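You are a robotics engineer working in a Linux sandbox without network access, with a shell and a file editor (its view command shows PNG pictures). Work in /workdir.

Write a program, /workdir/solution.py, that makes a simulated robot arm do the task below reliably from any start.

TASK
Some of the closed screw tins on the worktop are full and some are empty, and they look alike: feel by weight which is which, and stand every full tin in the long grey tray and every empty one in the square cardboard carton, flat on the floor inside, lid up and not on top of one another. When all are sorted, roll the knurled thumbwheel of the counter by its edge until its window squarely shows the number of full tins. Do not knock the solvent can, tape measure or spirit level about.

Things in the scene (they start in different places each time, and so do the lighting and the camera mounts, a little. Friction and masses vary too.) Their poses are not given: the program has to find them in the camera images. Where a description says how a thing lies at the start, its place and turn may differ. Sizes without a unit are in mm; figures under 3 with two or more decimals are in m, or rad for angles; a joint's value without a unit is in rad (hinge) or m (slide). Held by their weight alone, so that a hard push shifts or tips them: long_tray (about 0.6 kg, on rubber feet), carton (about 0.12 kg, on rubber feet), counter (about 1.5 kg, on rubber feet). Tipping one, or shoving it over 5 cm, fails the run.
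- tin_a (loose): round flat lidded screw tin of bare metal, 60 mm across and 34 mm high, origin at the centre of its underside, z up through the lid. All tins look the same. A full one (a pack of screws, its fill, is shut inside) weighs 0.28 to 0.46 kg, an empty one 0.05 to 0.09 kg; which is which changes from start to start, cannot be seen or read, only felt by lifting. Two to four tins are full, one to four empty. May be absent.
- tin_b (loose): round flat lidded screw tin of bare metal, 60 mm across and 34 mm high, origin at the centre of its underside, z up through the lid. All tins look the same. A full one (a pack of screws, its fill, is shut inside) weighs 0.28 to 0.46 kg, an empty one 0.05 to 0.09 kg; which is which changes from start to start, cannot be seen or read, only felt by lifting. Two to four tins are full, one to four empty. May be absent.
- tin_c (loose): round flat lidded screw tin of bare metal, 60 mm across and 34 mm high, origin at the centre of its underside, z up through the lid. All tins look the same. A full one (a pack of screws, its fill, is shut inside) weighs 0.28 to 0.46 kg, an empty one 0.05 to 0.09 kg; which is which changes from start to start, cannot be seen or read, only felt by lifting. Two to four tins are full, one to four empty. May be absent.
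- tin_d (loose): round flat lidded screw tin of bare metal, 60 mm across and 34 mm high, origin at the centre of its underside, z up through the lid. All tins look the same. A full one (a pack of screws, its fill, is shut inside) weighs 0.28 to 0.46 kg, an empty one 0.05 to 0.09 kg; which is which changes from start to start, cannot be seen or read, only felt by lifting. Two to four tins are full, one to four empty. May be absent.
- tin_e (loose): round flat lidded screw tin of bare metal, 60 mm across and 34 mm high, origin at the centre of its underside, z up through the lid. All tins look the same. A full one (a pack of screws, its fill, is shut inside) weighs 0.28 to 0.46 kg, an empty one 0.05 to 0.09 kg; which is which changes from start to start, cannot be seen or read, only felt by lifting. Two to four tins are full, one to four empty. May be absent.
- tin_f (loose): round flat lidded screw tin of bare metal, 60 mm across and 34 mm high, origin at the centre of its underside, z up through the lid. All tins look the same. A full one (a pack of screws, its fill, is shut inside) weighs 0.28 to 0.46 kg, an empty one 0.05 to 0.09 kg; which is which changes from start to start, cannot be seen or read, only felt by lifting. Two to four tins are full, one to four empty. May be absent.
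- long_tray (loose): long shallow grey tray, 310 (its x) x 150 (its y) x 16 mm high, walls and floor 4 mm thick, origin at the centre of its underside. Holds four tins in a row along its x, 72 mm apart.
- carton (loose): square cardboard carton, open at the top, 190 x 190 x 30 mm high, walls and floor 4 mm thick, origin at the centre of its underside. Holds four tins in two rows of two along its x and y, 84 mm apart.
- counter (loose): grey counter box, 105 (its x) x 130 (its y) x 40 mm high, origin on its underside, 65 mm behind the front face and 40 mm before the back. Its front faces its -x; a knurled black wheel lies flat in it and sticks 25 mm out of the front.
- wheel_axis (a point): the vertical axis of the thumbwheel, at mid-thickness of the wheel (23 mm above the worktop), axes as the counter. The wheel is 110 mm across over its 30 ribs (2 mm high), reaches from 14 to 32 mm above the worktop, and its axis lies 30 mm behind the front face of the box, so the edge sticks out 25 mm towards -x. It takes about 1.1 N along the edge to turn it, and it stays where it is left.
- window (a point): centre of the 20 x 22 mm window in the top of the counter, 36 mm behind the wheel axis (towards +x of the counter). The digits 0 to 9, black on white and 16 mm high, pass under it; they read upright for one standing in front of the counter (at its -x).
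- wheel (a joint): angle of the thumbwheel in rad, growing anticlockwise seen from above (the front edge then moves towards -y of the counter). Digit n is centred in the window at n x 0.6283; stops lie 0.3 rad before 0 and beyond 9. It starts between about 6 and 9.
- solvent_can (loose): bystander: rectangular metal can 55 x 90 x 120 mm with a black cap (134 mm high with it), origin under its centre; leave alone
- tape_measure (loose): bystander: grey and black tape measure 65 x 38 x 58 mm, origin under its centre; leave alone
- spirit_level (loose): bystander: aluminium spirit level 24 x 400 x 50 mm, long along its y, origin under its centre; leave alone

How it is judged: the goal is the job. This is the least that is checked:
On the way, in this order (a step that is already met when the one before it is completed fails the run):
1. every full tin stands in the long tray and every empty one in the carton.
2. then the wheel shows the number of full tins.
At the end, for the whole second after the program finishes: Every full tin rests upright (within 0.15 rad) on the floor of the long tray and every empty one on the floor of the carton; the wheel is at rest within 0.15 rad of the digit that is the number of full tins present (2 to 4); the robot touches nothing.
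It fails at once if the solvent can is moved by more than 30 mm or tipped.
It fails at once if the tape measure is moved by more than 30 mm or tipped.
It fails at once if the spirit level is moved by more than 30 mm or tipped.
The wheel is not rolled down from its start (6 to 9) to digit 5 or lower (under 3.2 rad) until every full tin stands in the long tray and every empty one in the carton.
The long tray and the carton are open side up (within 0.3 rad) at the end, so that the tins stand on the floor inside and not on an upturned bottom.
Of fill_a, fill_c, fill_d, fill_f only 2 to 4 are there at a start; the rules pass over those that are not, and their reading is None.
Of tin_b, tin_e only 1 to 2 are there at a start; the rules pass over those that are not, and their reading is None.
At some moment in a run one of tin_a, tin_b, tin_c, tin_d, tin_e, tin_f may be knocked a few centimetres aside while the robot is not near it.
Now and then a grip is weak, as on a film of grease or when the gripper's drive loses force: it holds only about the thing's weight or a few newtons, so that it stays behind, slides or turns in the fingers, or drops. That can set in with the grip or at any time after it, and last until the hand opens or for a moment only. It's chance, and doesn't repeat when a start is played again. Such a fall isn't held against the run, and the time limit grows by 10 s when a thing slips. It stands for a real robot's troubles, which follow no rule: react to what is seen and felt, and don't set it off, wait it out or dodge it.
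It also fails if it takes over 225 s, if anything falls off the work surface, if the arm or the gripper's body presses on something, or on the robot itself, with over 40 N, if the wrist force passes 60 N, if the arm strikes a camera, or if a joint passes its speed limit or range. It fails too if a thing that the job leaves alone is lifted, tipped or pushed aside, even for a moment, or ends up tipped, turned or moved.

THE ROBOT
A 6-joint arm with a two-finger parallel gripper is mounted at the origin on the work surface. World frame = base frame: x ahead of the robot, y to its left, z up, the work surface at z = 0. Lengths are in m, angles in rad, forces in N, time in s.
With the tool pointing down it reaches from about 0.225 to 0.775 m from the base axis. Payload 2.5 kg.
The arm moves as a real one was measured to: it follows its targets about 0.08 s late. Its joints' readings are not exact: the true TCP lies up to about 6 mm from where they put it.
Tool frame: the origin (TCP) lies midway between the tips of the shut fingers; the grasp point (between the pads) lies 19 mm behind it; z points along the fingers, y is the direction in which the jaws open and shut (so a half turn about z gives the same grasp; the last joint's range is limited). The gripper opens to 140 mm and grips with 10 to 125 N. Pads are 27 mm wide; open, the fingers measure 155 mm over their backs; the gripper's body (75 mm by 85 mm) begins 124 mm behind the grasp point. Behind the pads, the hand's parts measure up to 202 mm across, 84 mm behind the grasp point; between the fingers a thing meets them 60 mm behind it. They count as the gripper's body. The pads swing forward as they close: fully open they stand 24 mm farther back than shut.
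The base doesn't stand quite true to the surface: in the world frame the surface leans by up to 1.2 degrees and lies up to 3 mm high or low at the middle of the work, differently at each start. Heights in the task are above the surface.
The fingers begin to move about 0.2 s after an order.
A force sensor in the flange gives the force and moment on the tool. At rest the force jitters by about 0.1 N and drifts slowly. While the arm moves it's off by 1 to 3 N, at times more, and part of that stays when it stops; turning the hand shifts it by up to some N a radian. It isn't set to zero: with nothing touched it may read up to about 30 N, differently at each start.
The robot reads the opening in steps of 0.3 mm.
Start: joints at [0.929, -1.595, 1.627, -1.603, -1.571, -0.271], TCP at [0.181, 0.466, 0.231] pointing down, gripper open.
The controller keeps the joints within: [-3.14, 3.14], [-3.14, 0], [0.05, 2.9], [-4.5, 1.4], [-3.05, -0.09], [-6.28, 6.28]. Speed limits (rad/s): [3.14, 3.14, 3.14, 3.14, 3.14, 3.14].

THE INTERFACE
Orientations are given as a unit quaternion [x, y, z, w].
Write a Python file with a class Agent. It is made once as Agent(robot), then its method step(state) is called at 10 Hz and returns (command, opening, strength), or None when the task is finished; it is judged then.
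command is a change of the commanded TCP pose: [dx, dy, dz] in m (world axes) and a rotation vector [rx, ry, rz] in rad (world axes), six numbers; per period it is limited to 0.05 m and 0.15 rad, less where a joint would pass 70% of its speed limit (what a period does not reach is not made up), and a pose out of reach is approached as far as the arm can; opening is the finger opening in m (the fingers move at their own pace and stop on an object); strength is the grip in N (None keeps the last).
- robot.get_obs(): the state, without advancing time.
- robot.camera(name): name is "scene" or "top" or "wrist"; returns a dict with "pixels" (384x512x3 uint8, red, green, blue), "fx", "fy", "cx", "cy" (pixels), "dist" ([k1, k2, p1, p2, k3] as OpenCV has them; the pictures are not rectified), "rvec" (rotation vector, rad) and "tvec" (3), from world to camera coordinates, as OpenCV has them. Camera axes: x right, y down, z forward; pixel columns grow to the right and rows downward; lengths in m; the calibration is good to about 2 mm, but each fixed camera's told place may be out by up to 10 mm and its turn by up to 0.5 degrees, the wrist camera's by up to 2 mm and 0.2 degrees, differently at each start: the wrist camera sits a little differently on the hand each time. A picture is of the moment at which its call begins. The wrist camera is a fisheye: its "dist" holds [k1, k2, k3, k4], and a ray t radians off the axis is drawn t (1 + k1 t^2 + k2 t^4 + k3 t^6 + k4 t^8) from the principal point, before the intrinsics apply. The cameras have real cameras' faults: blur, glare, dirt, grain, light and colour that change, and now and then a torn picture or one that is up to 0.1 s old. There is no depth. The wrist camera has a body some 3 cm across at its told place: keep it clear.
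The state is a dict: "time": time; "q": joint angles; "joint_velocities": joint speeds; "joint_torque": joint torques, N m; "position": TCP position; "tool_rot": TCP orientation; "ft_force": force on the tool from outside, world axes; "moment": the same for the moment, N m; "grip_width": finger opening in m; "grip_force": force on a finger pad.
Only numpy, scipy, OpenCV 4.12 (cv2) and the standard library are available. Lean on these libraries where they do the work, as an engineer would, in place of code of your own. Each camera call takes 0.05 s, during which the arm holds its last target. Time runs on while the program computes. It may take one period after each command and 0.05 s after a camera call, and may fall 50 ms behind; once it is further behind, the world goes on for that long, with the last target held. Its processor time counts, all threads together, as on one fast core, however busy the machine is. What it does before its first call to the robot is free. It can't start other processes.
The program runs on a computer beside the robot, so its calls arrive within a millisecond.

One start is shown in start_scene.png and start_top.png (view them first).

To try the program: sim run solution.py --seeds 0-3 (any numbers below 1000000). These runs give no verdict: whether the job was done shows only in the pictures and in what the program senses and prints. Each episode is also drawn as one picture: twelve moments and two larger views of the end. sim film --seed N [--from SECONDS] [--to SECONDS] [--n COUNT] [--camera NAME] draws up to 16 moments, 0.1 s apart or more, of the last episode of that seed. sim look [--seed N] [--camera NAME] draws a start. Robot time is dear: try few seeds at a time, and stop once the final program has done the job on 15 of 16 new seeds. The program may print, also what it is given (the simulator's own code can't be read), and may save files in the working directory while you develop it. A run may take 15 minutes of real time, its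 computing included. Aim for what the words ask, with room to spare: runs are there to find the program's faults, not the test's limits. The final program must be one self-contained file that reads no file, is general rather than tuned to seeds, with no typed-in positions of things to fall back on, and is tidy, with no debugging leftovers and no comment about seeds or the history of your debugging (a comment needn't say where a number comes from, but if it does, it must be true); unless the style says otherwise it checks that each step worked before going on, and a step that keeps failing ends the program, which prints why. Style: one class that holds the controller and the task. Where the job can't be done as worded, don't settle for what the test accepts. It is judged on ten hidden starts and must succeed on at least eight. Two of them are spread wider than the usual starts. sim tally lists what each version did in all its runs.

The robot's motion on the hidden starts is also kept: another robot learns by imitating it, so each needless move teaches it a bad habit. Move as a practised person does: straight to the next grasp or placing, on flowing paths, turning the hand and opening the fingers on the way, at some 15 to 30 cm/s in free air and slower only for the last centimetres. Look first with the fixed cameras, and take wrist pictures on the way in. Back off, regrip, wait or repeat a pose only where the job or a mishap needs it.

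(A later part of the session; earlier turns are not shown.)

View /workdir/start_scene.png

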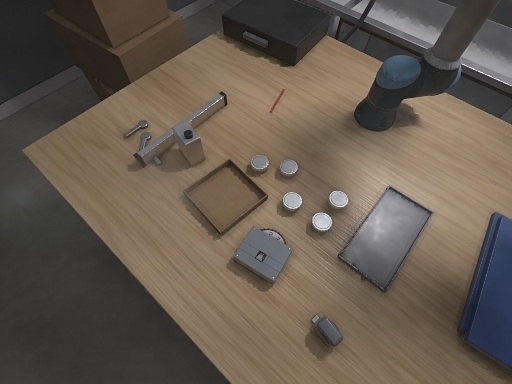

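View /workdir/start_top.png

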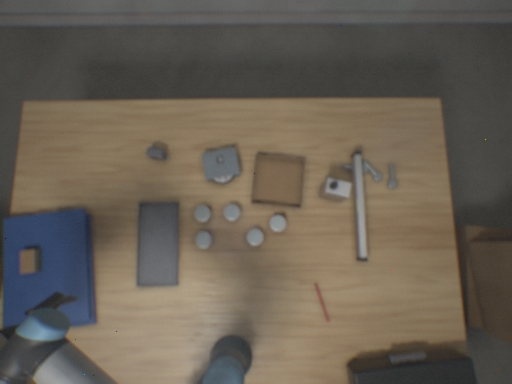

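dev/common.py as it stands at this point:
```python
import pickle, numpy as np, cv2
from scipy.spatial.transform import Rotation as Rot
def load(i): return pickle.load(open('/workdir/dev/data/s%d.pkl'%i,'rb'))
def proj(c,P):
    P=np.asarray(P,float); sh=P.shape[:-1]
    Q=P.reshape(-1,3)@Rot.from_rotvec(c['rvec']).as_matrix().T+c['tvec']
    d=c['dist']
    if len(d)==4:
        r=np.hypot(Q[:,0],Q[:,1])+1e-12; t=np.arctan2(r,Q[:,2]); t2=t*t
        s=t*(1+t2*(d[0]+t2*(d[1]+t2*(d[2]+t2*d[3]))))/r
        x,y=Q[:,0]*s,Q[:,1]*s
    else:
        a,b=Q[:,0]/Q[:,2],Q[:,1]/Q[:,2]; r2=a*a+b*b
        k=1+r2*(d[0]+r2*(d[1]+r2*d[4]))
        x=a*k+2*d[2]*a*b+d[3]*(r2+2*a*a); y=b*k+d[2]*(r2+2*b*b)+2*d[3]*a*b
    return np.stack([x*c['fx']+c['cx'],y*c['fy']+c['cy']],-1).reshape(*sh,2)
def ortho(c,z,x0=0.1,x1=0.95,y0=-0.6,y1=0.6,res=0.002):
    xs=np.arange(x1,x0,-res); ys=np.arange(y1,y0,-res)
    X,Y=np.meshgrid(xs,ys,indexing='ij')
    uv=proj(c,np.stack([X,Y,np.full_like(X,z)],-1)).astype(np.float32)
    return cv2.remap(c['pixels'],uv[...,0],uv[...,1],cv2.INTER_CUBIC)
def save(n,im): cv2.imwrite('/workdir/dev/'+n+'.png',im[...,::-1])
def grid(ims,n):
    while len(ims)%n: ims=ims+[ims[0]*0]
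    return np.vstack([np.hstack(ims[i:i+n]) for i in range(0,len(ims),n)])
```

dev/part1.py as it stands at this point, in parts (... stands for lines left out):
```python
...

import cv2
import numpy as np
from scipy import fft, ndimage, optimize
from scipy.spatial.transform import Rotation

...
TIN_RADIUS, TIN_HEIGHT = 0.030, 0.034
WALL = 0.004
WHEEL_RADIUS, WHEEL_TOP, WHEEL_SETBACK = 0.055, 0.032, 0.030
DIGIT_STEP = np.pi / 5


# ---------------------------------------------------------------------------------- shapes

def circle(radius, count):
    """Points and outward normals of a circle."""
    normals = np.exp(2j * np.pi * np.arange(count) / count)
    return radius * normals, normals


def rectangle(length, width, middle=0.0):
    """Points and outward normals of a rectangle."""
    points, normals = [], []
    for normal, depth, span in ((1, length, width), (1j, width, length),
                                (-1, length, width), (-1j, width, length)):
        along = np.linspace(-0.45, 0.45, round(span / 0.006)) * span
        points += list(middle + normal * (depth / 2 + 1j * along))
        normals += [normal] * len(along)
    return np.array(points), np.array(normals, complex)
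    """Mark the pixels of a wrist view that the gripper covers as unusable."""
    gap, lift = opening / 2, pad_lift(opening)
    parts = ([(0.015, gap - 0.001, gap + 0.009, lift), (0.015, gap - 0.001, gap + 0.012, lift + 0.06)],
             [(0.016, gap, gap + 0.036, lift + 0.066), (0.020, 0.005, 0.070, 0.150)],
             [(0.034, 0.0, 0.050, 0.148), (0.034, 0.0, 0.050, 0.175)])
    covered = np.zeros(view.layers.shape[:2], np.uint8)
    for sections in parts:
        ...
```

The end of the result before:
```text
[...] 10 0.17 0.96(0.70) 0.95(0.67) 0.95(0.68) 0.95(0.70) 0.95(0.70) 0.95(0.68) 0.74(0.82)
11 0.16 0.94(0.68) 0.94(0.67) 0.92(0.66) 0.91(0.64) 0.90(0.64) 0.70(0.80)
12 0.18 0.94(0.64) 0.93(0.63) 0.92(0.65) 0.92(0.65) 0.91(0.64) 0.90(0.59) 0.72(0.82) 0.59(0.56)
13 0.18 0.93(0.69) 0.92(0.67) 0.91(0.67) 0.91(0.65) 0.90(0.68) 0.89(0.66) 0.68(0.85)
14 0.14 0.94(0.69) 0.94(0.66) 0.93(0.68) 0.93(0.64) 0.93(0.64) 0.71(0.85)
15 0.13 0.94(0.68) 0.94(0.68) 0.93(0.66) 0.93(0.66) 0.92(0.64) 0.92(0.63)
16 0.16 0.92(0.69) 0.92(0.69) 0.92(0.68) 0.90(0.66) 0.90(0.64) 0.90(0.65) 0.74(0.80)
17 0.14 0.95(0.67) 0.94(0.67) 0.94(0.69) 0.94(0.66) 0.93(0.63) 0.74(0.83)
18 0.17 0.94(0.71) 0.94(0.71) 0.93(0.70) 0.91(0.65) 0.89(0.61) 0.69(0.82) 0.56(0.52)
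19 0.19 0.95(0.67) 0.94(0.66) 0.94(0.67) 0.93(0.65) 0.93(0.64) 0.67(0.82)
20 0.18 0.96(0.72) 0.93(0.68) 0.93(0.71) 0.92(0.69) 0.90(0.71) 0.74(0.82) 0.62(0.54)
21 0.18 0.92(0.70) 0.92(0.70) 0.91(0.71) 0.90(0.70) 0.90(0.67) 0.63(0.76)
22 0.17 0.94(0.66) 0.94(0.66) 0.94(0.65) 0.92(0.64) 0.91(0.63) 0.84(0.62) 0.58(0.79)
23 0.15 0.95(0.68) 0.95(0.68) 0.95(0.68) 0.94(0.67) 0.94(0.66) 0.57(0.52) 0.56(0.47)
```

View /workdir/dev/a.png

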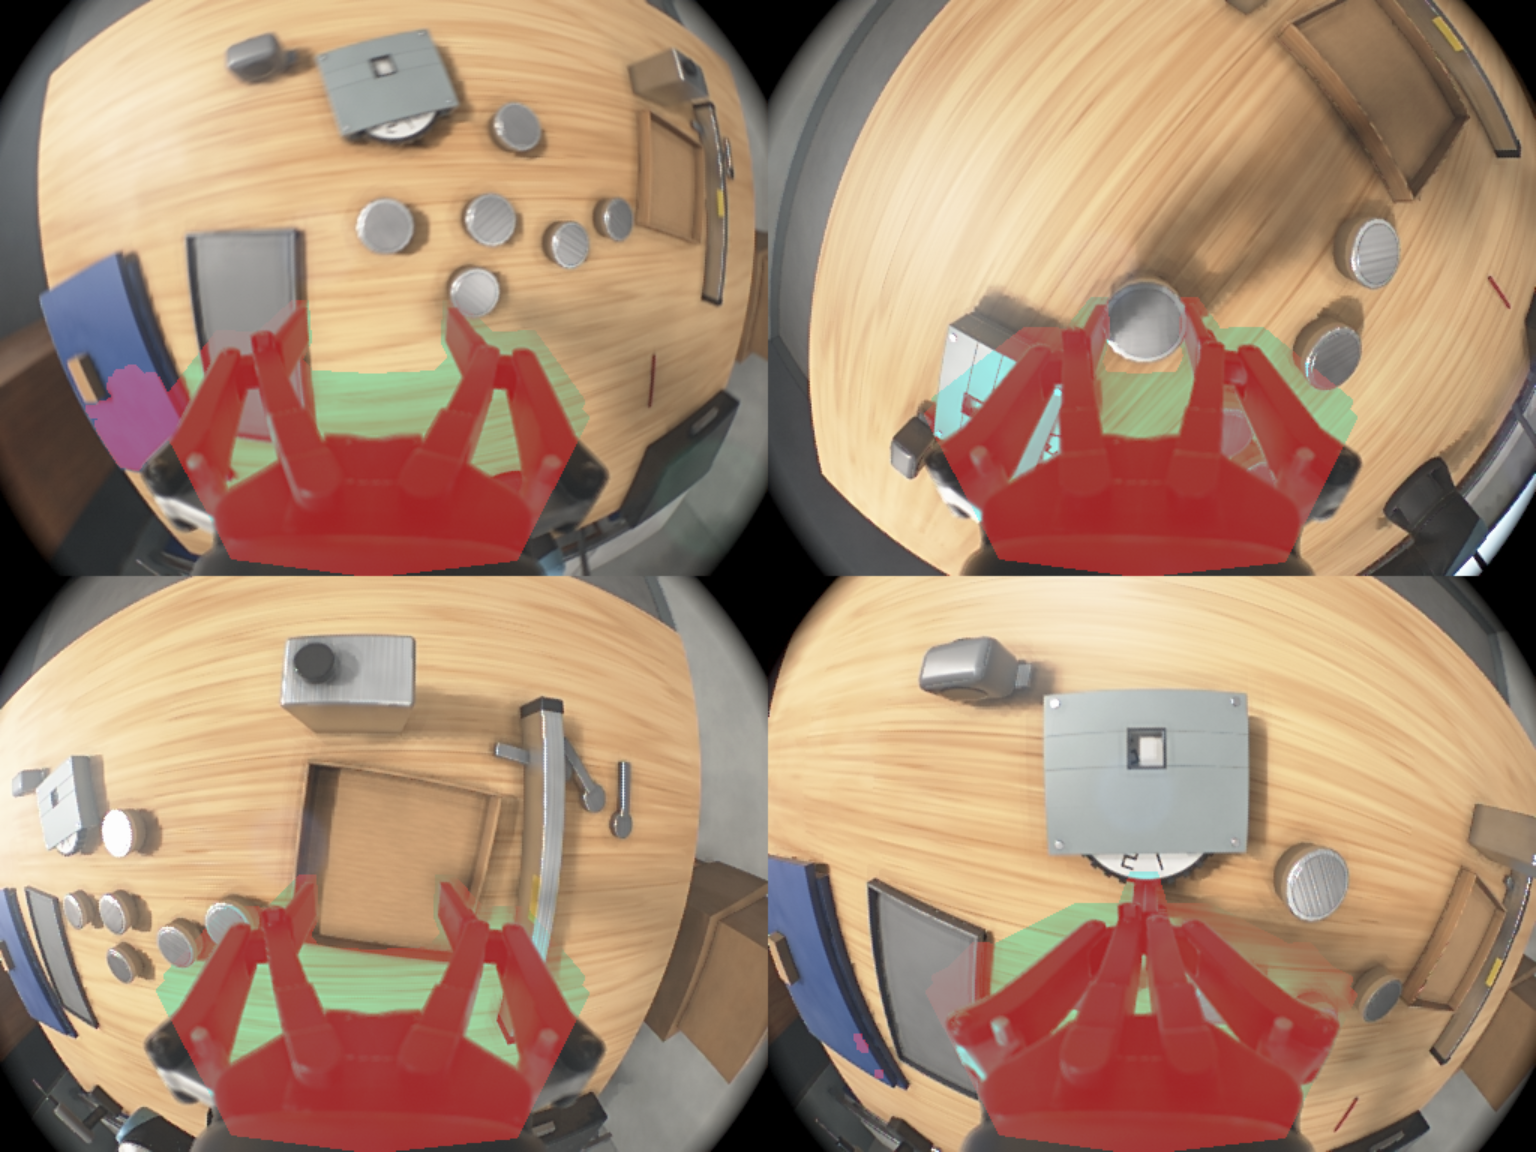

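```bash
cd /workdir/dev; python3 - <<'E'
s=open('part1.py').read()
s=s.replace("(0.020, 0.005, 0.070, 0.150)]","(0.016, 0.005, 0.062, 0.150)]")
s=s.replace("[(0.034, 0.0, 0.050, 0.148), (0.034, 0.0, 0.050, 0.175)])","[(0.021, 0.0, 0.066, 0.148), (0.032, 0.0, 0.066, 0.185)])")
s=s.replace("DIGIT_STEP = np.pi / 5\n","""DIGIT_STEP = np.pi / 5
PAD_HALF_WIDTH = 0.0135
REACH = 0.77

PERIOD = 0.1
SPEED, RISE_SPEED, TURN_SPEED = 0.28, 0.20, 1.3
TOUCH_SPEED = 0.018
GRIP = 20.0
GRASP_OPENING, RELEASE_OPENING = 0.088, 0.076
GRASP_DEPTH = 0.023        # TCP below the lid
TRAVEL_HEIGHT = 0.075
HEFT = 0.036               # a tin that stays behind has left the fingers after this lift
FULL_WEIGHT = 2.15
ROLL_HEIGHT = 0.015
ROLL_BEARING = 0.70        # the fingers stay this near the middle of the wheel's free edge
ROLL_PRESSURE = 2.2        # on a finger pad
ATTEMPTS = 4
""")
s=s.replace("from scipy import fft, ndimage, optimize","from scipy import fft, ndimage, optimize")
open('part1.py','w').write(s)
E
cat > part2.py <<'E'


def read_wheel(view, counter):
    return None
E
cat > part3.py <<'E'


# ---------------------------------------------------------------------------------- motion

def ease(change, steps, delay=0):
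    """Steps that make up a change of pose, speeding up and slowing down smoothly."""
    from_end = np.minimum(np.arange(steps), np.arange(steps)[::-1]) + 0.5
    speeds = np.sin(np.pi / 2 * np.minimum(from_end / min(4, steps / 2), 1))
    return np.outer(np.r_[np.zeros(delay), speeds / speeds.sum()], change)


def steps_for(distance, speed):
    """Number of eased steps in which a distance is covered at no more than `speed`."""
    cruising = abs(distance) / speed / PERIOD
    return int(np.ceil(max(3, min(cruising + 3, 1.57 * cruising + 1))))


def blend(*moves):
    """Moves that start together, added into one."""
    total = np.zeros((max(map(len, moves)), 4))
    for move in moves:
        total[:len(move)] += move
    return total


def arch(start, goal, height, overlap):
    """Steps up to `height`, across and down to the goal, the three overlapping in time."""
    rise, fall, across = height - start[2], height - goal[2], (goal - start) * [1, 1, 0, 1]
    up, down = steps_for(rise, RISE_SPEED), steps_for(fall, 0.7 * RISE_SPEED)
    over = max(steps_for(np.hypot(*across[:2]), SPEED), steps_for(across[3], TURN_SPEED))
    leave = round(up * (1 - overlap)) if rise > 0.005 else 0
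    sink = max(leave + over - round(0.7 * overlap * down), leave)
    if fall > 0.09 and overlap > 0.5:
        sink = max(leave + over + 4 - down, 0)
    return blend(ease([0, 0, rise, 0], up), ease(across, over, leave),
                 ease([0, 0, -fall, 0], down, sink))


def hand_pose(pos, z, yaw):
    return np.stack(np.broadcast_arrays(np.real(pos), np.imag(pos), z, yaw), -1)


def hand_parts(opening):
    """The gripper as upright rods: places in the tool frame, heights of their feet, radii."""
    gap, lift = opening / 2, pad_lift(opening)
    rods = [(x + 1j * (gap + 0.004), lift, 0.004) for x in np.linspace(-0.0105, 0.0105, 5)]
    rods += [(1j * (gap + 0.005), lift + 0.040, 0.016), (1j * (gap + 0.020), lift + 0.060, 0.019),
             (0.050j, 0.095, 0.022), (0.015j, 0.135, 0.045)]
    return rods + [(-place, foot, radius) for place, foot, radius in rods]


def nearest_turn(yaw, to, period):
    """The angle equal to `yaw`, give or take whole periods, that lies nearest to `to`."""
    return to + (yaw - to + period / 2) % period - period / 2


# ---------------------------------------------------------------------------------- agent

class Agent:
    """Runs the task as a generator that yields one change of pose in each period."""

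    def __init__(self, robot):
        self.robot = robot
        self.state = None
        self.pose = None                    # as commanded
        self.queue = np.zeros((0, 4))       # steps still to be commanded
        self.opening = GRASP_OPENING
        self.things = {}
        self.tins = []
        self.held = None
        self.camera_shifts = {}
        self.wheel = None
        # Normal equations of the worktop's height and slopes, starting from what is told of them.
        self.plane_weights = np.diag([0.006 ** -2, 0.014 ** -2, 0.014 ** -2])
        self.plane_sums = np.zeros(3)
        self.task = self.run()

    def step(self, state):
        self.state = state
        try:
            dx, dy, dz, turn = next(self.task)
        except StopIteration:
            return None
        except RuntimeError as reason:
            print("Giving up:", reason)
            return None
        return [dx, dy, dz, 0.0, 0.0, turn], self.opening, GRIP

    # ------------------------------------------------------------------------------ the task

    def run(self):
        self.pose = self.measured_pose()
        self.survey()
        while waiting := self.unsorted_tins():
            tin = min(waiting, key=self.pick_cost)
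            tin.attempts += 1
            if tin.attempts > ATTEMPTS + 1:
                raise RuntimeError(f"the tin at {tin.pos:.3f} could not be sorted")
            if (yield from self.pick(tin)):
                yield from self.place(tin)
        count = sum(tin.full for tin in self.tins)
        if not 2 <= count <= 4:
            raise RuntimeError(f"{count} tins felt full, but two to four are")
        yield from self.dial(count)
        print(f"Sorted {len(self.tins)} tins, {count} of them full; "
              f"the counter shows {self.wheel / DIGIT_STEP:.2f}.")

    def unsorted_tins(self):
        """Tins not yet in their container; once none is known, the fixed cameras look for strays."""
        if all(map(self.is_sorted, self.tins)):
            self.look_for_strays()
        return [tin for tin in self.tins if not self.is_sorted(tin)]

    def is_sorted(self, tin):
        return (tin.full is not None and not tin.lost and not tin.raised
                and self.container_at(tin.pos, TIN_RADIUS - 0.005) is self.home(tin))

    def home(self, tin):
        return self.things["tray" if tin.full else "carton"]

    def pick_cost(self, tin):
        """A dropped tin comes first, then near ones that leave room for the fingers."""
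        room = self.clearance(self.grasp_pose(tin, self.grasp_yaw(tin)), GRASP_OPENING, tin)
        return abs(tin.pos - complex(*self.pose[:2])) + 30 * max(0.008 - room, 0) - tin.lost

    def pick(self, tin):
        """Grasp a tin, lift it and weigh it. Returns whether it is in the hand."""
        if tin.lost:
            yield from self.search(tin)
            if self.is_sorted(tin):
                return False
        self.opening = GRASP_OPENING if not self.container_at(self.place_now(), 0) else RELEASE_OPENING
        yaw = self.grasp_yaw(tin)

        def aim():
            nonlocal yaw
            yaw = self.grasp_yaw(tin, yaw)
            return self.grasp_pose(tin, yaw)

        started = self.state["time"]
        if (yield from self.travel(aim, GRASP_OPENING, tin)) == "blocked":
            print("The fingers met something on the way down.")
            yield from self.move([0, 0, 0.04, 0])
            return False
        yield from self.tick()
        self.look()
        if tin.seen < started or abs(tin.pos - self.place_now()) > 0.010:
            tin.lost = tin.seen < started
            return False

        tare = yield from self.close_on_tin()
        if tare is None:
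            print("The grip did not take.")
            yield from self.let_go()
            return False
        self.held = tin
        tin.origin, tin.offset = tin.pos, 0j
        tin.hang = tin.first_hang = self.pose[2] - self.lid_height(tin) + TIN_HEIGHT
        yield from self.move([0, 0, HEFT, 0])
        weight = tare - (yield from self.steady_force())
        if not self.holding():
            print("The tin stayed behind.")
            yield from self.lose_tin()
            return False
        tin.weights.append(weight)
        tin.full = bool(np.median(tin.weights) > FULL_WEIGHT)
        print(f"The tin at {tin.origin:.3f} weighs {weight:.2f} N: {'full' if tin.full else 'empty'}.")
        return True

    def close_on_tin(self):
        """Close the fingers. Returns the force read before they touch, or None on a poor grip."""
        self.opening, forces = 0.0, []
        for _ in range(9):
            yield from self.tick()
            width, grip = self.state["grip_width"], self.state["grip_force"]
            if width > 2 * TIN_RADIUS + 0.003 and grip < 0.5:
                forces.append(self.state["ft_force"][2])
            elif self.holding() and grip > 0.6 * GRIP and forces:
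                return np.mean(forces[-3:])
        return None

    def steady_force(self):
        """The upward force on the hand once the arm has come to rest."""
        yield from self.tick()
        self.look()
        forces = []
        for _ in range(3):
            yield from self.tick()
            forces.append(self.state["ft_force"][2])
        return np.mean(forces)

    def holding(self):
        return self.state["grip_width"] > 0.050

    def place(self, tin):
        """Carry the held tin to a free place in its container and set it down."""
        box = self.home(tin)
        for _ in range(ATTEMPTS):
            choice = self.free_place(box)

            def aim():
                nonlocal choice
                choice = self.free_place(box, choice)
                return self.place_pose(box, *choice) + [0, 0, self.touch_gap(box), 0]

            outcome = yield from self.travel(aim, self.state["grip_width"], tin, creep=True)
            if outcome == "dropped":
                print("The tin slipped out of the fingers.")
                yield from self.lose_tin()
                return
            early = self.state["position"][2] - self.place_pose(box, *choice)[2]
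            if early < 0.022:
                break
            print("The tin met something above the floor.")
            yield from self.move([0, 0, 0.03, 0])
            self.look()
        else:
            raise RuntimeError(f"no free place was found in the {box.name}")
        tin.pos = self.place_now() + tin.offset * np.exp(1j * self.pose[3])
        if abs(early) < 0.008 and outcome == "blocked" and tin.hang == tin.first_hang and not tin.raised:
            self.note_height(self.plane_terms(tin.pos) - self.plane_terms(tin.origin),
                             early + self.surface(tin.pos) - self.surface(tin.origin), 0.001)
        tin.raised, tin.spread = 0.0, 0.004
        yield from self.let_go()

    def let_go(self):
        """Open the fingers just clear of the tin and look at it."""
        self.opening, self.held = RELEASE_OPENING, None
        for _ in range(12):
            yield from self.tick()
            if self.state["grip_width"] > RELEASE_OPENING - 0.008:
                return self.look()
        raise RuntimeError("the fingers do not open")

    def lose_tin(self):
        """Note that the held tin has fallen."""
        tin, self.held, self.opening = self.held, None, GRASP_OPENING
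        tin.pos, tin.lost, tin.raised = self.place_now(), True, 0.0
        yield from self.brake()

    def search(self, tin):
        """Find a tin that is not where it was thought to be."""
        self.opening = GRASP_OPENING
        for height, back in ((0.10, 0.02), (0.15, 0.08), (0.20, 0.16)):
            spot = tin.pos - back * np.exp(1j * self.pose[3])
            spot *= np.clip(abs(spot), 0.28, REACH - 0.03) / abs(spot)
            self.queue = self.route(hand_pose(spot, height, self.pose[3]), GRASP_OPENING)
            yield from self.finish()
            for _ in range(2):
                yield from self.tick()
                self.look()
            if not tin.lost:
                return
            self.look_for_strays()
            if not tin.lost:
                return
        if tin.full is not None:
            raise RuntimeError(f"the tin lost near {tin.pos:.3f} is nowhere to be seen")
        self.tins.remove(tin)
        tin.full, tin.lost, tin.pos = True, False, self.things["tray"].pos

    def dial(self, digit):
        """Roll the wheel with the side of the shut fingers until the window shows `digit`."""
        low, high = self.free_bearings()
        stand_off = WHEEL_RADIUS + PAD_HALF_WIDTH + 0.005
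        bearing, radius = high, stand_off
        yield from self.travel(lambda: self.roll_pose(bearing, radius), 0.0)
        for k in range(3):
            yield from self.tick()
            self.look()
            radius = yield from self.press_on_wheel(bearing, radius)
            radius = yield from self.roll(bearing, low - bearing, radius)
            self.look()
            yield from self.swing(low, radius, high - low, stand_off)
            bearing, radius = high, stand_off
        self.wheel = 0
        yield from self.move(self.roll_pose(bearing, stand_off + 0.02) - self.pose + [0, 0, 0.05, 0])

    def roll_pose(self, bearing, radius):
        """The hand facing the wheel's axis from `radius` away; bearing 0 is the counter's front."""
        counter = self.things["counter"]
        yaw = nearest_turn(counter.yaw, 0.0, 2 * np.pi) + bearing
        return hand_pose(counter.pos - radius * np.exp(1j * yaw),
                         self.surface(counter.pos) + ROLL_HEIGHT, yaw)

    def free_bearings(self):
        """The widest span of bearings over which the hand is clear of the counter's neighbours."""
        bearings = np.linspace(-ROLL_BEARING, ROLL_BEARING, 15)
        poses = self.roll_pose(bearings, WHEEL_RADIUS + PAD_HALF_WIDTH + 0.004)
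        spans, count = ndimage.label(self.clearance(poses, 0.0, self.things["counter"]) > 0.006)
        if not count:
            raise RuntimeError("there is no room for the fingers at the wheel")
        return bearings[spans == 1 + np.bincount(spans)[1:].argmax()][[0, -1]]

    def press_on_wheel(self, bearing, radius):
        """Move in until the pads feel the wheel. Returns the radius at which they do."""
        while self.state["grip_force"] < 0.3:
            radius -= 0.0007
            if radius < WHEEL_RADIUS + PAD_HALF_WIDTH - 0.009:
                raise RuntimeError("the fingers do not feel the wheel")
            yield from self.tick(self.roll_pose(bearing, radius) - self.pose)
        return radius + 0.0003

    def roll(self, bearing, turn, radius):
        """Carry the wheel's edge round by `turn` under a light pressure. Returns the last radius."""
        for change in np.r_[ease([turn], steps_for(turn, 0.8))[:, 0], 0.0]:
            bearing += change
            radius += np.clip(0.00012 * (self.state["grip_force"] - ROLL_PRESSURE), -0.0003, 0.0008)
            yield from self.tick(self.roll_pose(bearing, radius) - self.pose)
        return radius

    def swing(self, bearing, radius, turn, stand_off):
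        """Come off the wheel and go round it by `turn` without touching it."""
        out = ease([0, stand_off - radius, 0, 0], 3)
        for change in blend(out, ease([turn, 0, 0, 0], steps_for(turn, TURN_SPEED), 2)):
            bearing, radius = bearing + change[0], radius + change[1]
            yield from self.tick(self.roll_pose(bearing, radius) - self.pose)

    # ------------------------------------------------------------------------------ choices

    def grasp_pose(self, tin, yaw):
        return hand_pose(tin.pos, self.lid_height(tin) - GRASP_DEPTH, yaw)

    def grasp_yaw(self, tin, keep=None):
        """A yaw that leaves room for the fingers and needs little turning; `keep` if it will do."""
        yaws = np.arange(-1.9, 1.95, 0.1)
        room = np.minimum(self.clearance(self.grasp_pose(tin, yaws), GRASP_OPENING, tin), 0.018)
        if keep is not None and room[abs(yaws - keep).argmin()] > min(0.006, room.max() - 0.002):
            return keep
        return yaws[np.argmax(room - 0.004 * abs(yaws - self.pose[3]) - 0.003 * abs(yaws))]

    def place_pose(self, box, local, yaw):
        """The hand's pose when the held tin stands at a place on the container's floor."""
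        spot = to_world(box, local)
        return hand_pose(spot - self.held.offset * np.exp(1j * yaw),
                         self.surface(spot) + WALL + self.held.hang, yaw)

    def free_place(self, box, keep=None):
        """A place in the container and a yaw with room for tin and fingers; `keep` if it will do."""
        def room_at(local, yaw):
            return self.clearance(self.place_pose(box, local, yaw), RELEASE_OPENING, self.held)

        if keep is not None and room_at(*keep) > 0.003:
            return keep
        half = half_size(SHAPES[box.name])
        anywhere = make_grid(0j, 25, 13, 0.010).ravel()
        anywhere = anywhere[box_distance(anywhere, half) < -TIN_RADIUS - WALL]
        for places, turns in ((SLOTS[box.name], 16), (anywhere, 8)):
            yaws = nearest_turn(box.yaw + np.pi * np.arange(turns) / turns, 0.3 * self.pose[3], np.pi)
            local, yaw = (each.ravel() for each in np.meshgrid(places, yaws))
            poses = self.place_pose(box, local, yaw)
            room, spots = room_at(local, yaw), to_world(box, local)
            finger_room = self.clearance(poses, RELEASE_OPENING, self.held, loaded=False)
            merit = (3 * np.minimum(room, 0.008) + np.minimum(finger_room, 0.014)
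                     - 0.003 * abs(yaw - self.pose[3]) - 0.02 * abs(spots - self.place_now())
                     - np.maximum(abs(spots) - REACH + 0.03, 0) / 4)
            best = merit.argmax()
            if room[best] > 0.004:
                break
        if room[best] < 0:
            raise RuntimeError(f"there is no room left in the {box.name}")
        return local[best], yaw[best]

    def touch_gap(self, box):
        """How far above the floor the held tin slows to a creep: more while that is less sure."""
        terms = self.plane_terms(box.pos) - self.plane_terms(self.held.origin)
        doubt = np.sqrt(terms @ np.linalg.solve(self.plane_weights, terms))
        return 0.003 + 1.5 * doubt + 0.006 * (self.held.hang != self.held.first_hang)

    def clearance(self, poses, opening, ignore=None, loaded=True):
        """The least distance of the hand, and of the tin in it, from all things at each pose."""
        blocks = [(tin.pos, 0.0, 0j, TIN_RADIUS, self.lid_height(tin))
                  for tin in self.tins if tin is not ignore and tin is not self.held and not tin.lost]
        for name, thing in self.things.items():
            half, top = half_size(SHAPES[name]), self.surface(thing.pos) + SHAPES[name].height
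            if name in SLOTS:
                walls = [(side * (half.real - WALL / 2), 1j * half.imag) for side in (-1, 1)]
                walls += [(side * (half.imag - WALL / 2), half.real + 0j) for side in (-1j, 1j)]
                blocks += [(to_world(thing, at), thing.yaw, size, WALL / 2, top) for at, size in walls]
            elif name != "counter":
                blocks.append((thing.pos, thing.yaw, half, 0.008, top + 0.014 * (name == "can")))
            elif thing is not ignore:
                blocks += [(to_world(thing, 0.0225), thing.yaw, 0.0525 + 0.065j, 0.0, top),
                           (thing.pos, 0.0, 0j, WHEEL_RADIUS, top)]
        rods = hand_parts(opening)
        if self.held and loaded:
            rods.append((self.held.offset, -self.held.hang, TIN_RADIUS))
        middle, yaw, half, rounding, top = map(np.array, zip(*blocks))
        place, foot, radius = (np.array(each)[:, None] for each in zip(*rods))
        x, y, z, turn = np.moveaxis(poses, -1, 0)[..., None, None]
        local = (x + 1j * y + place * np.exp(1j * turn) - middle) * np.exp(-1j * yaw)
        beside = box_distance(local, half) - rounding - radius
        return np.maximum(beside, z + foot - top).min((-1, -2))

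    def route(self, goal, opening, ignore=None):
        """The lowest and roundest arch from the end of the queue to the goal that keeps clear."""
        start = self.pose + self.queue.sum(0)
        narrow = min(opening, self.state["grip_width"])
        wanted = min(0.016, self.clearance(np.array([start, goal]), narrow, ignore).min() - 0.002)
        floor = max(self.surface(complex(*start[:2])), self.surface(complex(*goal[:2])))
        best, most = None, -np.inf
        for height in (TRAVEL_HEIGHT, 0.10, 0.13, 0.17):
            for overlap in (0.7, 0.45, 0.2):
                steps = arch(start, goal, max(floor + height, start[2], goal[2]), overlap)
                path = start + np.cumsum(np.repeat(steps / 2, 2, axis=0), 0)
                away = np.minimum(np.hypot(*(path - start)[:, :2].T), np.hypot(*(path - goal)[:, :2].T))
                needed = np.minimum(wanted + away / 4, 0.016)
                spare = (self.clearance(path, narrow, ignore) - needed).min()
                if spare >= 0:
                    return blend(self.queue, steps)
                if spare > most + 0.001:
                    best, most = steps, spare
        return blend(self.queue, best)

    # ------------------------------------------------------------------------------ moving

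    def measured_pose(self):
        x_axis = Rotation.from_quat(self.state["tool_rot"]).apply([1.0, 0.0, 0.0])
        return np.r_[self.state["position"], np.arctan2(x_axis[1], x_axis[0])]

    def place_now(self):
        return complex(*self.state["position"][:2])

    def tick(self, extra=(0.0, 0.0, 0.0, 0.0)):
        """Command the next queued step, and `extra`, for one period."""
        change = self.queue[:1].sum(0) + extra
        self.queue, self.pose = self.queue[1:], self.pose + change
        yield change

    def finish(self):
        while len(self.queue):
            yield from self.tick()

    def move(self, change):
        self.queue = ease(change, steps_for(np.linalg.norm(change[:3]), RISE_SPEED))
        yield from self.finish()

    def brake(self):
        self.queue = np.outer([0.7, 0.4, 0.15], self.queue[:1].sum(0) * [1, 1, 0, 1])
        yield from self.finish()

    def travel(self, aim, opening, ignore=None, creep=False):
        """Arch over to the pose `aim()` gives, correcting it from wrist pictures on the way in.

        With `creep` the hand goes on down slowly until it feels something. Returns "arrived",
        "blocked" if something pushes the hand up, or "dropped" if the held tin is gone.
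        """
        goal = aim()
        self.queue = self.route(goal, opening, ignore)
        looks, forces, crept = [0.20, 0.07, 0.035], [], 0.0
        while len(self.queue) or (creep and crept < 0.025):
            if self.held and not self.holding():
                return "dropped"
            if not self.held and self.pose[2] > self.surface(self.place_now()) + 0.05:
                self.opening = opening
            forces.append(self.state["ft_force"][2])
            if np.hypot(*(goal - self.pose)[:2]) < 0.02 and len(forces) > 4:
                if forces[-1] - np.median(forces[-8:-1]) > (4.5 if creep else 10.0):
                    self.queue = self.queue[:0]
                    yield from self.tick([0, 0, self.state["position"][2] - self.pose[2], 0])
                    return "blocked"
            left = np.linalg.norm((goal - self.pose)[:3])
            if looks and left < looks[0]:
                looks = [each for each in looks if each <= left]
                self.look()
                goal = self.retarget(goal, aim(), opening, ignore)
            sink = TOUCH_SPEED * PERIOD * (creep and len(self.queue) <= 1)
            crept += sink
            yield from self.tick([0, 0, -sink, 0])
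        return "arrived"

    def retarget(self, old, new, opening, ignore):
        """Bend the queued path towards a new goal, or start a fresh arch if it is too late to."""
        change = new - old
        heights = self.pose[2] + np.cumsum(self.queue[:, 2])
        time_left = int((heights > new[2] + 0.028).sum())
        distance = np.hypot(*change[:2]) + 0.05 * abs(change[3])
        if distance < 0.006 + 0.005 * time_left:
            self.queue = blend(self.queue, ease(change * [1, 1, 0, 1], max(time_left, 3)),
                               ease(change * [0, 0, 1, 0], max(len(self.queue), 3)))
        else:
            self.queue = np.outer([0.6, 0.25], self.queue[:1].sum(0))
            self.queue = self.route(new, opening, ignore)
        return new

    # ------------------------------------------------------------------------------ the worktop

    @staticmethod
    def plane_terms(place):
        return np.array([1.0, np.real(place) - 0.5, np.imag(place)])

    def surface(self, places):
        """The worktop's height."""
        height, along_x, along_y = np.linalg.solve(self.plane_weights, self.plane_sums)
        return height + along_x * (np.real(places) - 0.5) + along_y * np.imag(places)

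    def note_height(self, terms, height, spread):
        self.plane_weights += np.outer(terms, terms) / spread ** 2
        self.plane_sums += terms * height / spread ** 2

    def container_at(self, place, margin):
        """The container on whose floor a place lies, at least `margin` from the walls, or None."""
        for name in SLOTS:
            box = self.things[name]
            if box_distance(to_local(box, place), half_size(SHAPES[name])) < -WALL - margin:
                return box
        return None

    def lid_height(self, tin):
        return self.standing_height(tin.pos) + tin.raised

    def standing_height(self, place):
        return self.surface(place) + TIN_HEIGHT + WALL * bool(self.container_at(place, 0))

    # ------------------------------------------------------------------------------ seeing

    def fixed_views(self):
        views = [make_view(self.robot.camera(name)) for name in ("top", "scene")]
        for view, shift in zip(views, self.camera_shifts):
            view.nadir += shift
        return views

    def survey(self):
        """Find all things with the fixed cameras, taking fresh pictures if some are missing."""
        for _ in range(ATTEMPTS):
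            self.camera_shifts, self.things, self.tins = [], {}, []
            views = self.fixed_views()
            shift = view_mismatch(*views)
            self.camera_shifts = [-shift / 2, shift / 2]
            for view, each in zip(views, self.camera_shifts):
                view.nadir += each
            places = find_tins(views)
            self.things = find_things(views, places)
            self.tins = [new_tin(place) for place in places if self.can_be_tin(place)]
            missing = [name for name in ("tray", "carton", "counter") if name not in self.things]
            if not missing and 3 <= len(self.tins) <= 6:
                return
        raise RuntimeError(f"the cameras show {len(self.tins)} tins and miss {missing}")

    def can_be_tin(self, place):
        """False for round marks on other things and for places out of reach."""
        return abs(place) < REACH + 0.06 and all(
            box_distance(to_local(thing, place), half_size(SHAPES[name])) > 0.01
            for name, thing in self.things.items() if name in ("level", "can", "tape"))

    def look_for_strays(self):
        """Take up tins that the fixed cameras see where none is known to be."""
        for place in find_tins(self.fixed_views()):
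            if self.can_be_tin(place) and all(tin.lost or abs(tin.pos - place) > 0.04 for tin in self.tins):
                lost = [tin for tin in self.tins if tin.lost]
                if lost:
                    lost[0].pos, lost[0].spread, lost[0].lost = place, 0.012, False
                elif not self.container_at(place, 0):
                    self.tins.append(new_tin(place))

    def look(self):
        """Take a wrist picture and bring all that it shows up to date."""
        self.state = self.robot.get_obs()
        view = make_view(self.robot.camera("wrist"))
        pose = self.measured_pose()
        mask_hand(view, pose, self.state["grip_width"])
        # A picture may be stale, so it counts for less the faster the hand moves.
        lag = self.pose - pose
        spread = 0.0012 + 0.5 * (np.linalg.norm(lag[:3]) + 0.08 * abs(lag[3]))
        if self.held:
            self.see_held_tin(view, pose)
        for name in ("tray", "carton", "counter"):
            self.see_thing(view, self.things[name], spread)
        self.see_tins(view, spread)

    def see_held_tin(self, view, pose):
        """Measure where the held tin sits between the pads, and hide it from further searches."""
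        tin, hand, facing = self.held, complex(*pose[:2]), np.exp(1j * pose[3])
        place, lid = hand + tin.offset * facing, pose[2] - tin.hang + TIN_HEIGHT
        fit = fit_outline(view, TIN, place, 0.0, lid, 0.008)
        if fit.quality > 0.85 and fit.seen > 0.5:
            tin.offset = ((fit.pos - hand) / facing).real + 0j
            if lid - fit.z > 0.007:
                tin.hang += lid - fit.z
        rim = place + circle(TIN_RADIUS + 0.003, 16)[0]
        cover = np.r_[project(view, rim, lid), project(view, rim, lid - TIN_HEIGHT)]
        usable = view.layers[..., 2].copy()
        view.layers[..., 2] = cv2.fillConvexPoly(usable, cv2.convexHull(np.int32(cover)), 0)

    def see_thing(self, view, thing, spread):
        distance = abs(thing.pos - view.nadir)
        if distance > 0.22:
            return
        outline = COUNTER_LID if thing.name == "counter" else SHAPES[thing.name]
        reach = np.clip(2 * np.hypot(thing.spread, spread), 0.008, 0.024)
        fit = fit_outline(view, outline, thing.pos, thing.yaw,
                          self.surface(thing.pos) + outline.height, reach, False)
        if fit.seen > 0.5 and fit.quality > (0.7 if outline.grey else 0.45):
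            thing.yaw += fuse(thing, fit.pos, spread + 0.015 * distance) * (fit.yaw - thing.yaw)

    def see_tins(self, view, spread):
        grid = make_grid(view.nadir, 160, 160, 0.003)
        lid, tray = self.surface(view.nadir) + TIN_HEIGHT, self.things["tray"]
        guesses = [(TIN, place) for place in peaks(grid, match_outline([view], grid, TIN, lid)[0], 0.5)]
        if abs(tray.pos - view.nadir) < 0.25:
            score = match_outline([view], grid, TIN_IN_TRAY, lid + WALL)[0]
            guesses += [(TIN_IN_TRAY, place) for place in peaks(grid, score, 0.35)
                        if self.container_at(place, 0) is tray]
        fits = []
        for outline, place in guesses:
            distance = abs(place - view.nadir)
            if distance < 0.21 and self.can_be_tin(place) and all(abs(place - fit.pos) > 0.04 for fit in fits):
                fit = fit_outline(view, outline, place, 0.0, self.standing_height(place), 0.003)
                fit.spread, fit.grey = spread + 0.015 * distance, outline.grey
                if fit.quality > 0.8 and fit.seen > 0.6:
                    fits.append(fit)
        tins = [tin for tin in self.tins if tin is not self.held]
        if not fits or not tins:
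            return
        gaps = abs(np.array([tin.pos for tin in tins])[:, None] - [fit.pos for fit in fits])
        costs = np.where([[tin.lost] for tin in tins], 0.04 + gaps / 10, np.minimum(gaps, 0.08))
        for row, column in zip(*optimize.linear_sum_assignment(costs)):
            tin, fit = tins[row], fits[column]
            if costs[row, column] < 0.08:
                if tin.lost:
                    tin.spread, tin.lost = 0.1, False
                fuse(tin, fit.pos, fit.spread)
                tin.seen = self.state["time"]
                above = fit.z - self.standing_height(tin.pos)
                if fit.grey and abs(above) < 0.015:
                    self.note_height(self.plane_terms(tin.pos), self.surface(tin.pos) + above,
                                     0.002 + fit.spread)
E
cat >> part2.py <<'E'


WORKTOP = make_grid(0.53, 160, 288, 0.005)


def view_mismatch(first, second):
    """How far the first view puts the tins from where the second does."""
    a, b = (np.float32(np.maximum(match_outline([view], WORKTOP, TIN, TIN_HEIGHT)[0], 0) ** 3)
            for view in (first, second))
    agreement = cv2.matchTemplate(a, b[9:-9, 9:-9], cv2.TM_CCORR)
    return make_grid(0j, *agreement.shape, 0.005).flat[agreement.argmax()]


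def find_tins(views):
    """Places where the fixed cameras see something that is more like a tin than the tape measure."""
    tape = SHAPES["tape"]
    oblong = match_outline(views, WORKTOP, tape, tape.height, np.arange(8) * np.pi / 8).max(0)
    score = match_outline(views, WORKTOP, TIN, TIN_HEIGHT)[0]
    return [place for place in peaks(WORKTOP, score, 0.7)
            if (score - ndimage.maximum_filter(oblong, 7))[WORKTOP == place] > 0.12]


def find_things(views, tin_places):
    """The best match of each shape in turn, on the part of the worktop not yet accounted for."""
    free = (abs(WORKTOP[..., None] - np.array(tin_places)) > 0.04).all(-1)
    things = {}
    for name, outline in SHAPES.items():
        count = int(outline.symmetry * abs(outline.points).max() / 0.012)
        yaws = np.arange(count) * outline.symmetry / count
        scores = match_outline(views, WORKTOP, outline, outline.height, yaws) * free
        turn, *cell = np.unravel_index(scores.argmax(), scores.shape)
        if scores.max() < (0.6 if outline.grey else 0.35):
            continue
        fits = [fit_outline(view, outline, WORKTOP[tuple(cell)], yaws[turn], outline.height, 0.006, False)
                for view in views]
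        thing = SimpleNamespace(name=name, pos=np.mean([fit.pos for fit in fits]),
                                yaw=np.mean([fit.yaw for fit in fits]), spread=0.012)
        free &= box_distance(to_local(thing, WORKTOP), half_size(outline)) > 0.01
        things[name] = thing
    return things


def new_tin(place):
    """What is known of a tin. `raised` is its height above its support, after a bad landing."""
    return SimpleNamespace(pos=place, spread=0.012, seen=-1.0, lost=False, raised=0.0,
                           weights=[], full=None, attempts=0)


def fuse(thing, place, spread):
    """Merge a measured place into a thing's, or adopt it if the thing has moved. Returns its weight."""
    known = thing.spread ** 2 + 0.001 ** 2
    if abs(place - thing.pos) > 0.004 + 2.5 * np.sqrt(known + spread ** 2):
        known = 1.0
    gain = known / (known + spread ** 2)
    thing.pos += gain * (place - thing.pos)
    thing.spread = spread * np.sqrt(gain)
    return gain
E
cat > build.sh <<'E'
cd /workdir/dev; cat part1.py part2.py part3.py > ../solution.py
E
cat > wrap.py <<'E'
exec(open('/workdir/solution.py').read())
import pickle, time as _t, traceback, copy, os
Base=Agent
class Spy:
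    def __init__(s,r,a): s.r=r; s.a=a
    def get_obs(s): return s.r.get_obs()
    def camera(s,n):
        st=s.r.get_obs(); c=s.r.camera(n); s.a.pics.append(dict(name=n,state=st,cam=c,before=s.a.snap())); return c
class Agent(Base):
    def __init__(s,robot):
        s.pics=[]; s.log=[]; super().__init__(Spy(robot,s))
    def snap(s):
        return copy.deepcopy({k:v for k,v in s.__dict__.items() if k not in('robot','task','pics','log')})
    def where(s):
        g=s.task;n=[]
        while g is not None and hasattr(g,'gi_code'): n.append(g.gi_code.co_name); g=g.gi_yieldfrom
        return '/'.join(n[1:-1])
    def step(s,st):
        t=_t.process_time()
        try: r=super().step(st)
        except Exception: print(traceback.format_exc()); r=None
        s.log.append(dict(st=st,pose=None if s.pose is None else s.pose.copy(),where=s.where(),opening=s.opening,cpu=_t.process_time()-t))
        if r is None:
            n='/workdir/dev/data/run_%d.pkl'%_t.time_ns(); pickle.dump((s.log,s.pics,s.snap()),open(n,'wb')); print('LOG',n)
        return r
E
cat > go.sh <<'E'
cd /workdir; sim run ${2:-dev/wrap.py} --seeds $1 > dev/last.txt 2>&1
awk '/^seed [0-9]+:/{s=$2; sub(":","",s)} /LOG/{system("mv "$2" /workdir/dev/data/r"s".pkl"); next} !/drawn, picture/ && !/printed:/{print}' dev/last.txt
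E
sh build.sh; cat > t2.py <<'E'
from common import *
import time
exec(open('/workdir/solution.py').read())
ims=[]
for i in range(24):
    d=load(i)[-1]
    class R:
        def camera(s,n): return d[n]
    a=Agent(R());t=time.process_time();a.survey();print(i,'%.2f'%(time.process_time()-t),len(a.tins),list(a.things))
    c=d['top'];im=cv2.resize(c['pixels'],None,fx=1.5,fy=1.5)
    def dr(P,z,col):
        P=P-a.camera_shifts[0]
        for u in proj(c,np.c_[P.real,P.imag,np.full(len(P),z)]): cv2.circle(im,tuple(int(round(v*1.5+.25)) for v in u),1,col,-1)
    for t in a.tins: dr(t.pos+TIN.points,.034,(255,0,0))
    for n,t in a.things.items(): dr(to_world(t,SHAPES[n].points),SHAPES[n].height,(0,255,0))
    ims.append(im[170:470,150:630])
save('a',grid(ims,4))
E
python3 t2.py
```

View /workdir/dev/a.png

```text
0 1.01 5 ['tray', 'counter', 'carton', 'level', 'can', 'tape']
1 0.38 5 ['tray', 'counter', 'carton', 'level', 'can', 'tape']
2 1.25 6 ['tray', 'counter', 'carton', 'level', 'can', 'tape']
3 0.84 6 ['tray', 'counter', 'carton', 'level', 'can', 'tape']
4 0.43 5 ['tray', 'counter', 'carton', 'level', 'can', 'tape']
5 0.40 6 ['tray', 'counter', 'carton', 'level', 'can', 'tape']
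6 0.42 5 ['tray', 'counter', 'carton', 'level', 'can', 'tape']
7 1.81 5 ['tray', 'counter', 'carton', 'level', 'can', 'tape']
8 0.61 6 ['tray', 'counter', 'carton', 'level', 'can', 'tape']
9 1.20 6 ['tray', 'counter', 'carton', 'level', 'can', 'tape']
10 0.49 6 ['tray', 'counter', 'carton', 'level', 'can', 'tape']
11 0.44 5 ['tray', 'counter', 'carton', 'level', 'can', 'tape']
12 0.48 6 ['tray', 'counter', 'carton', 'can', 'tape']
13 0.52 6 ['tray', 'counter', 'carton', 'level', 'can', 'tape']
14 0.77 5 ['tray', 'counter', 'carton', 'level', 'can', 'tape']
15 0.46 6 ['tray', 'counter', 'carton', 'level', 'can']
16 0.55 6 ['tray', 'counter', 'carton', 'level', 'can', 'tape']
17 0.44 5 ['tray', 'counter', 'carton', 'level', 'can', 'tape']
18 0.55 5 ['tray', 'counter', 'carton', 'level', 'can', 'tape']
19 0.46 5 ['tray', 'counter', 'carton', 'level', 'can', 'tape']
20 0.54 5 ['tray', 'counter', 'carton', 'level', 'can', 'tape']
21 0.60 5 ['tray', 'counter', 'carton', 'level', 'can', 'tape']
22 0.61 6 ['tray', 'counter', 'carton', 'level', 'can', 'tape']
23 0.49 5 ['tray', 'counter', 'carton', 'level', 'can']
```

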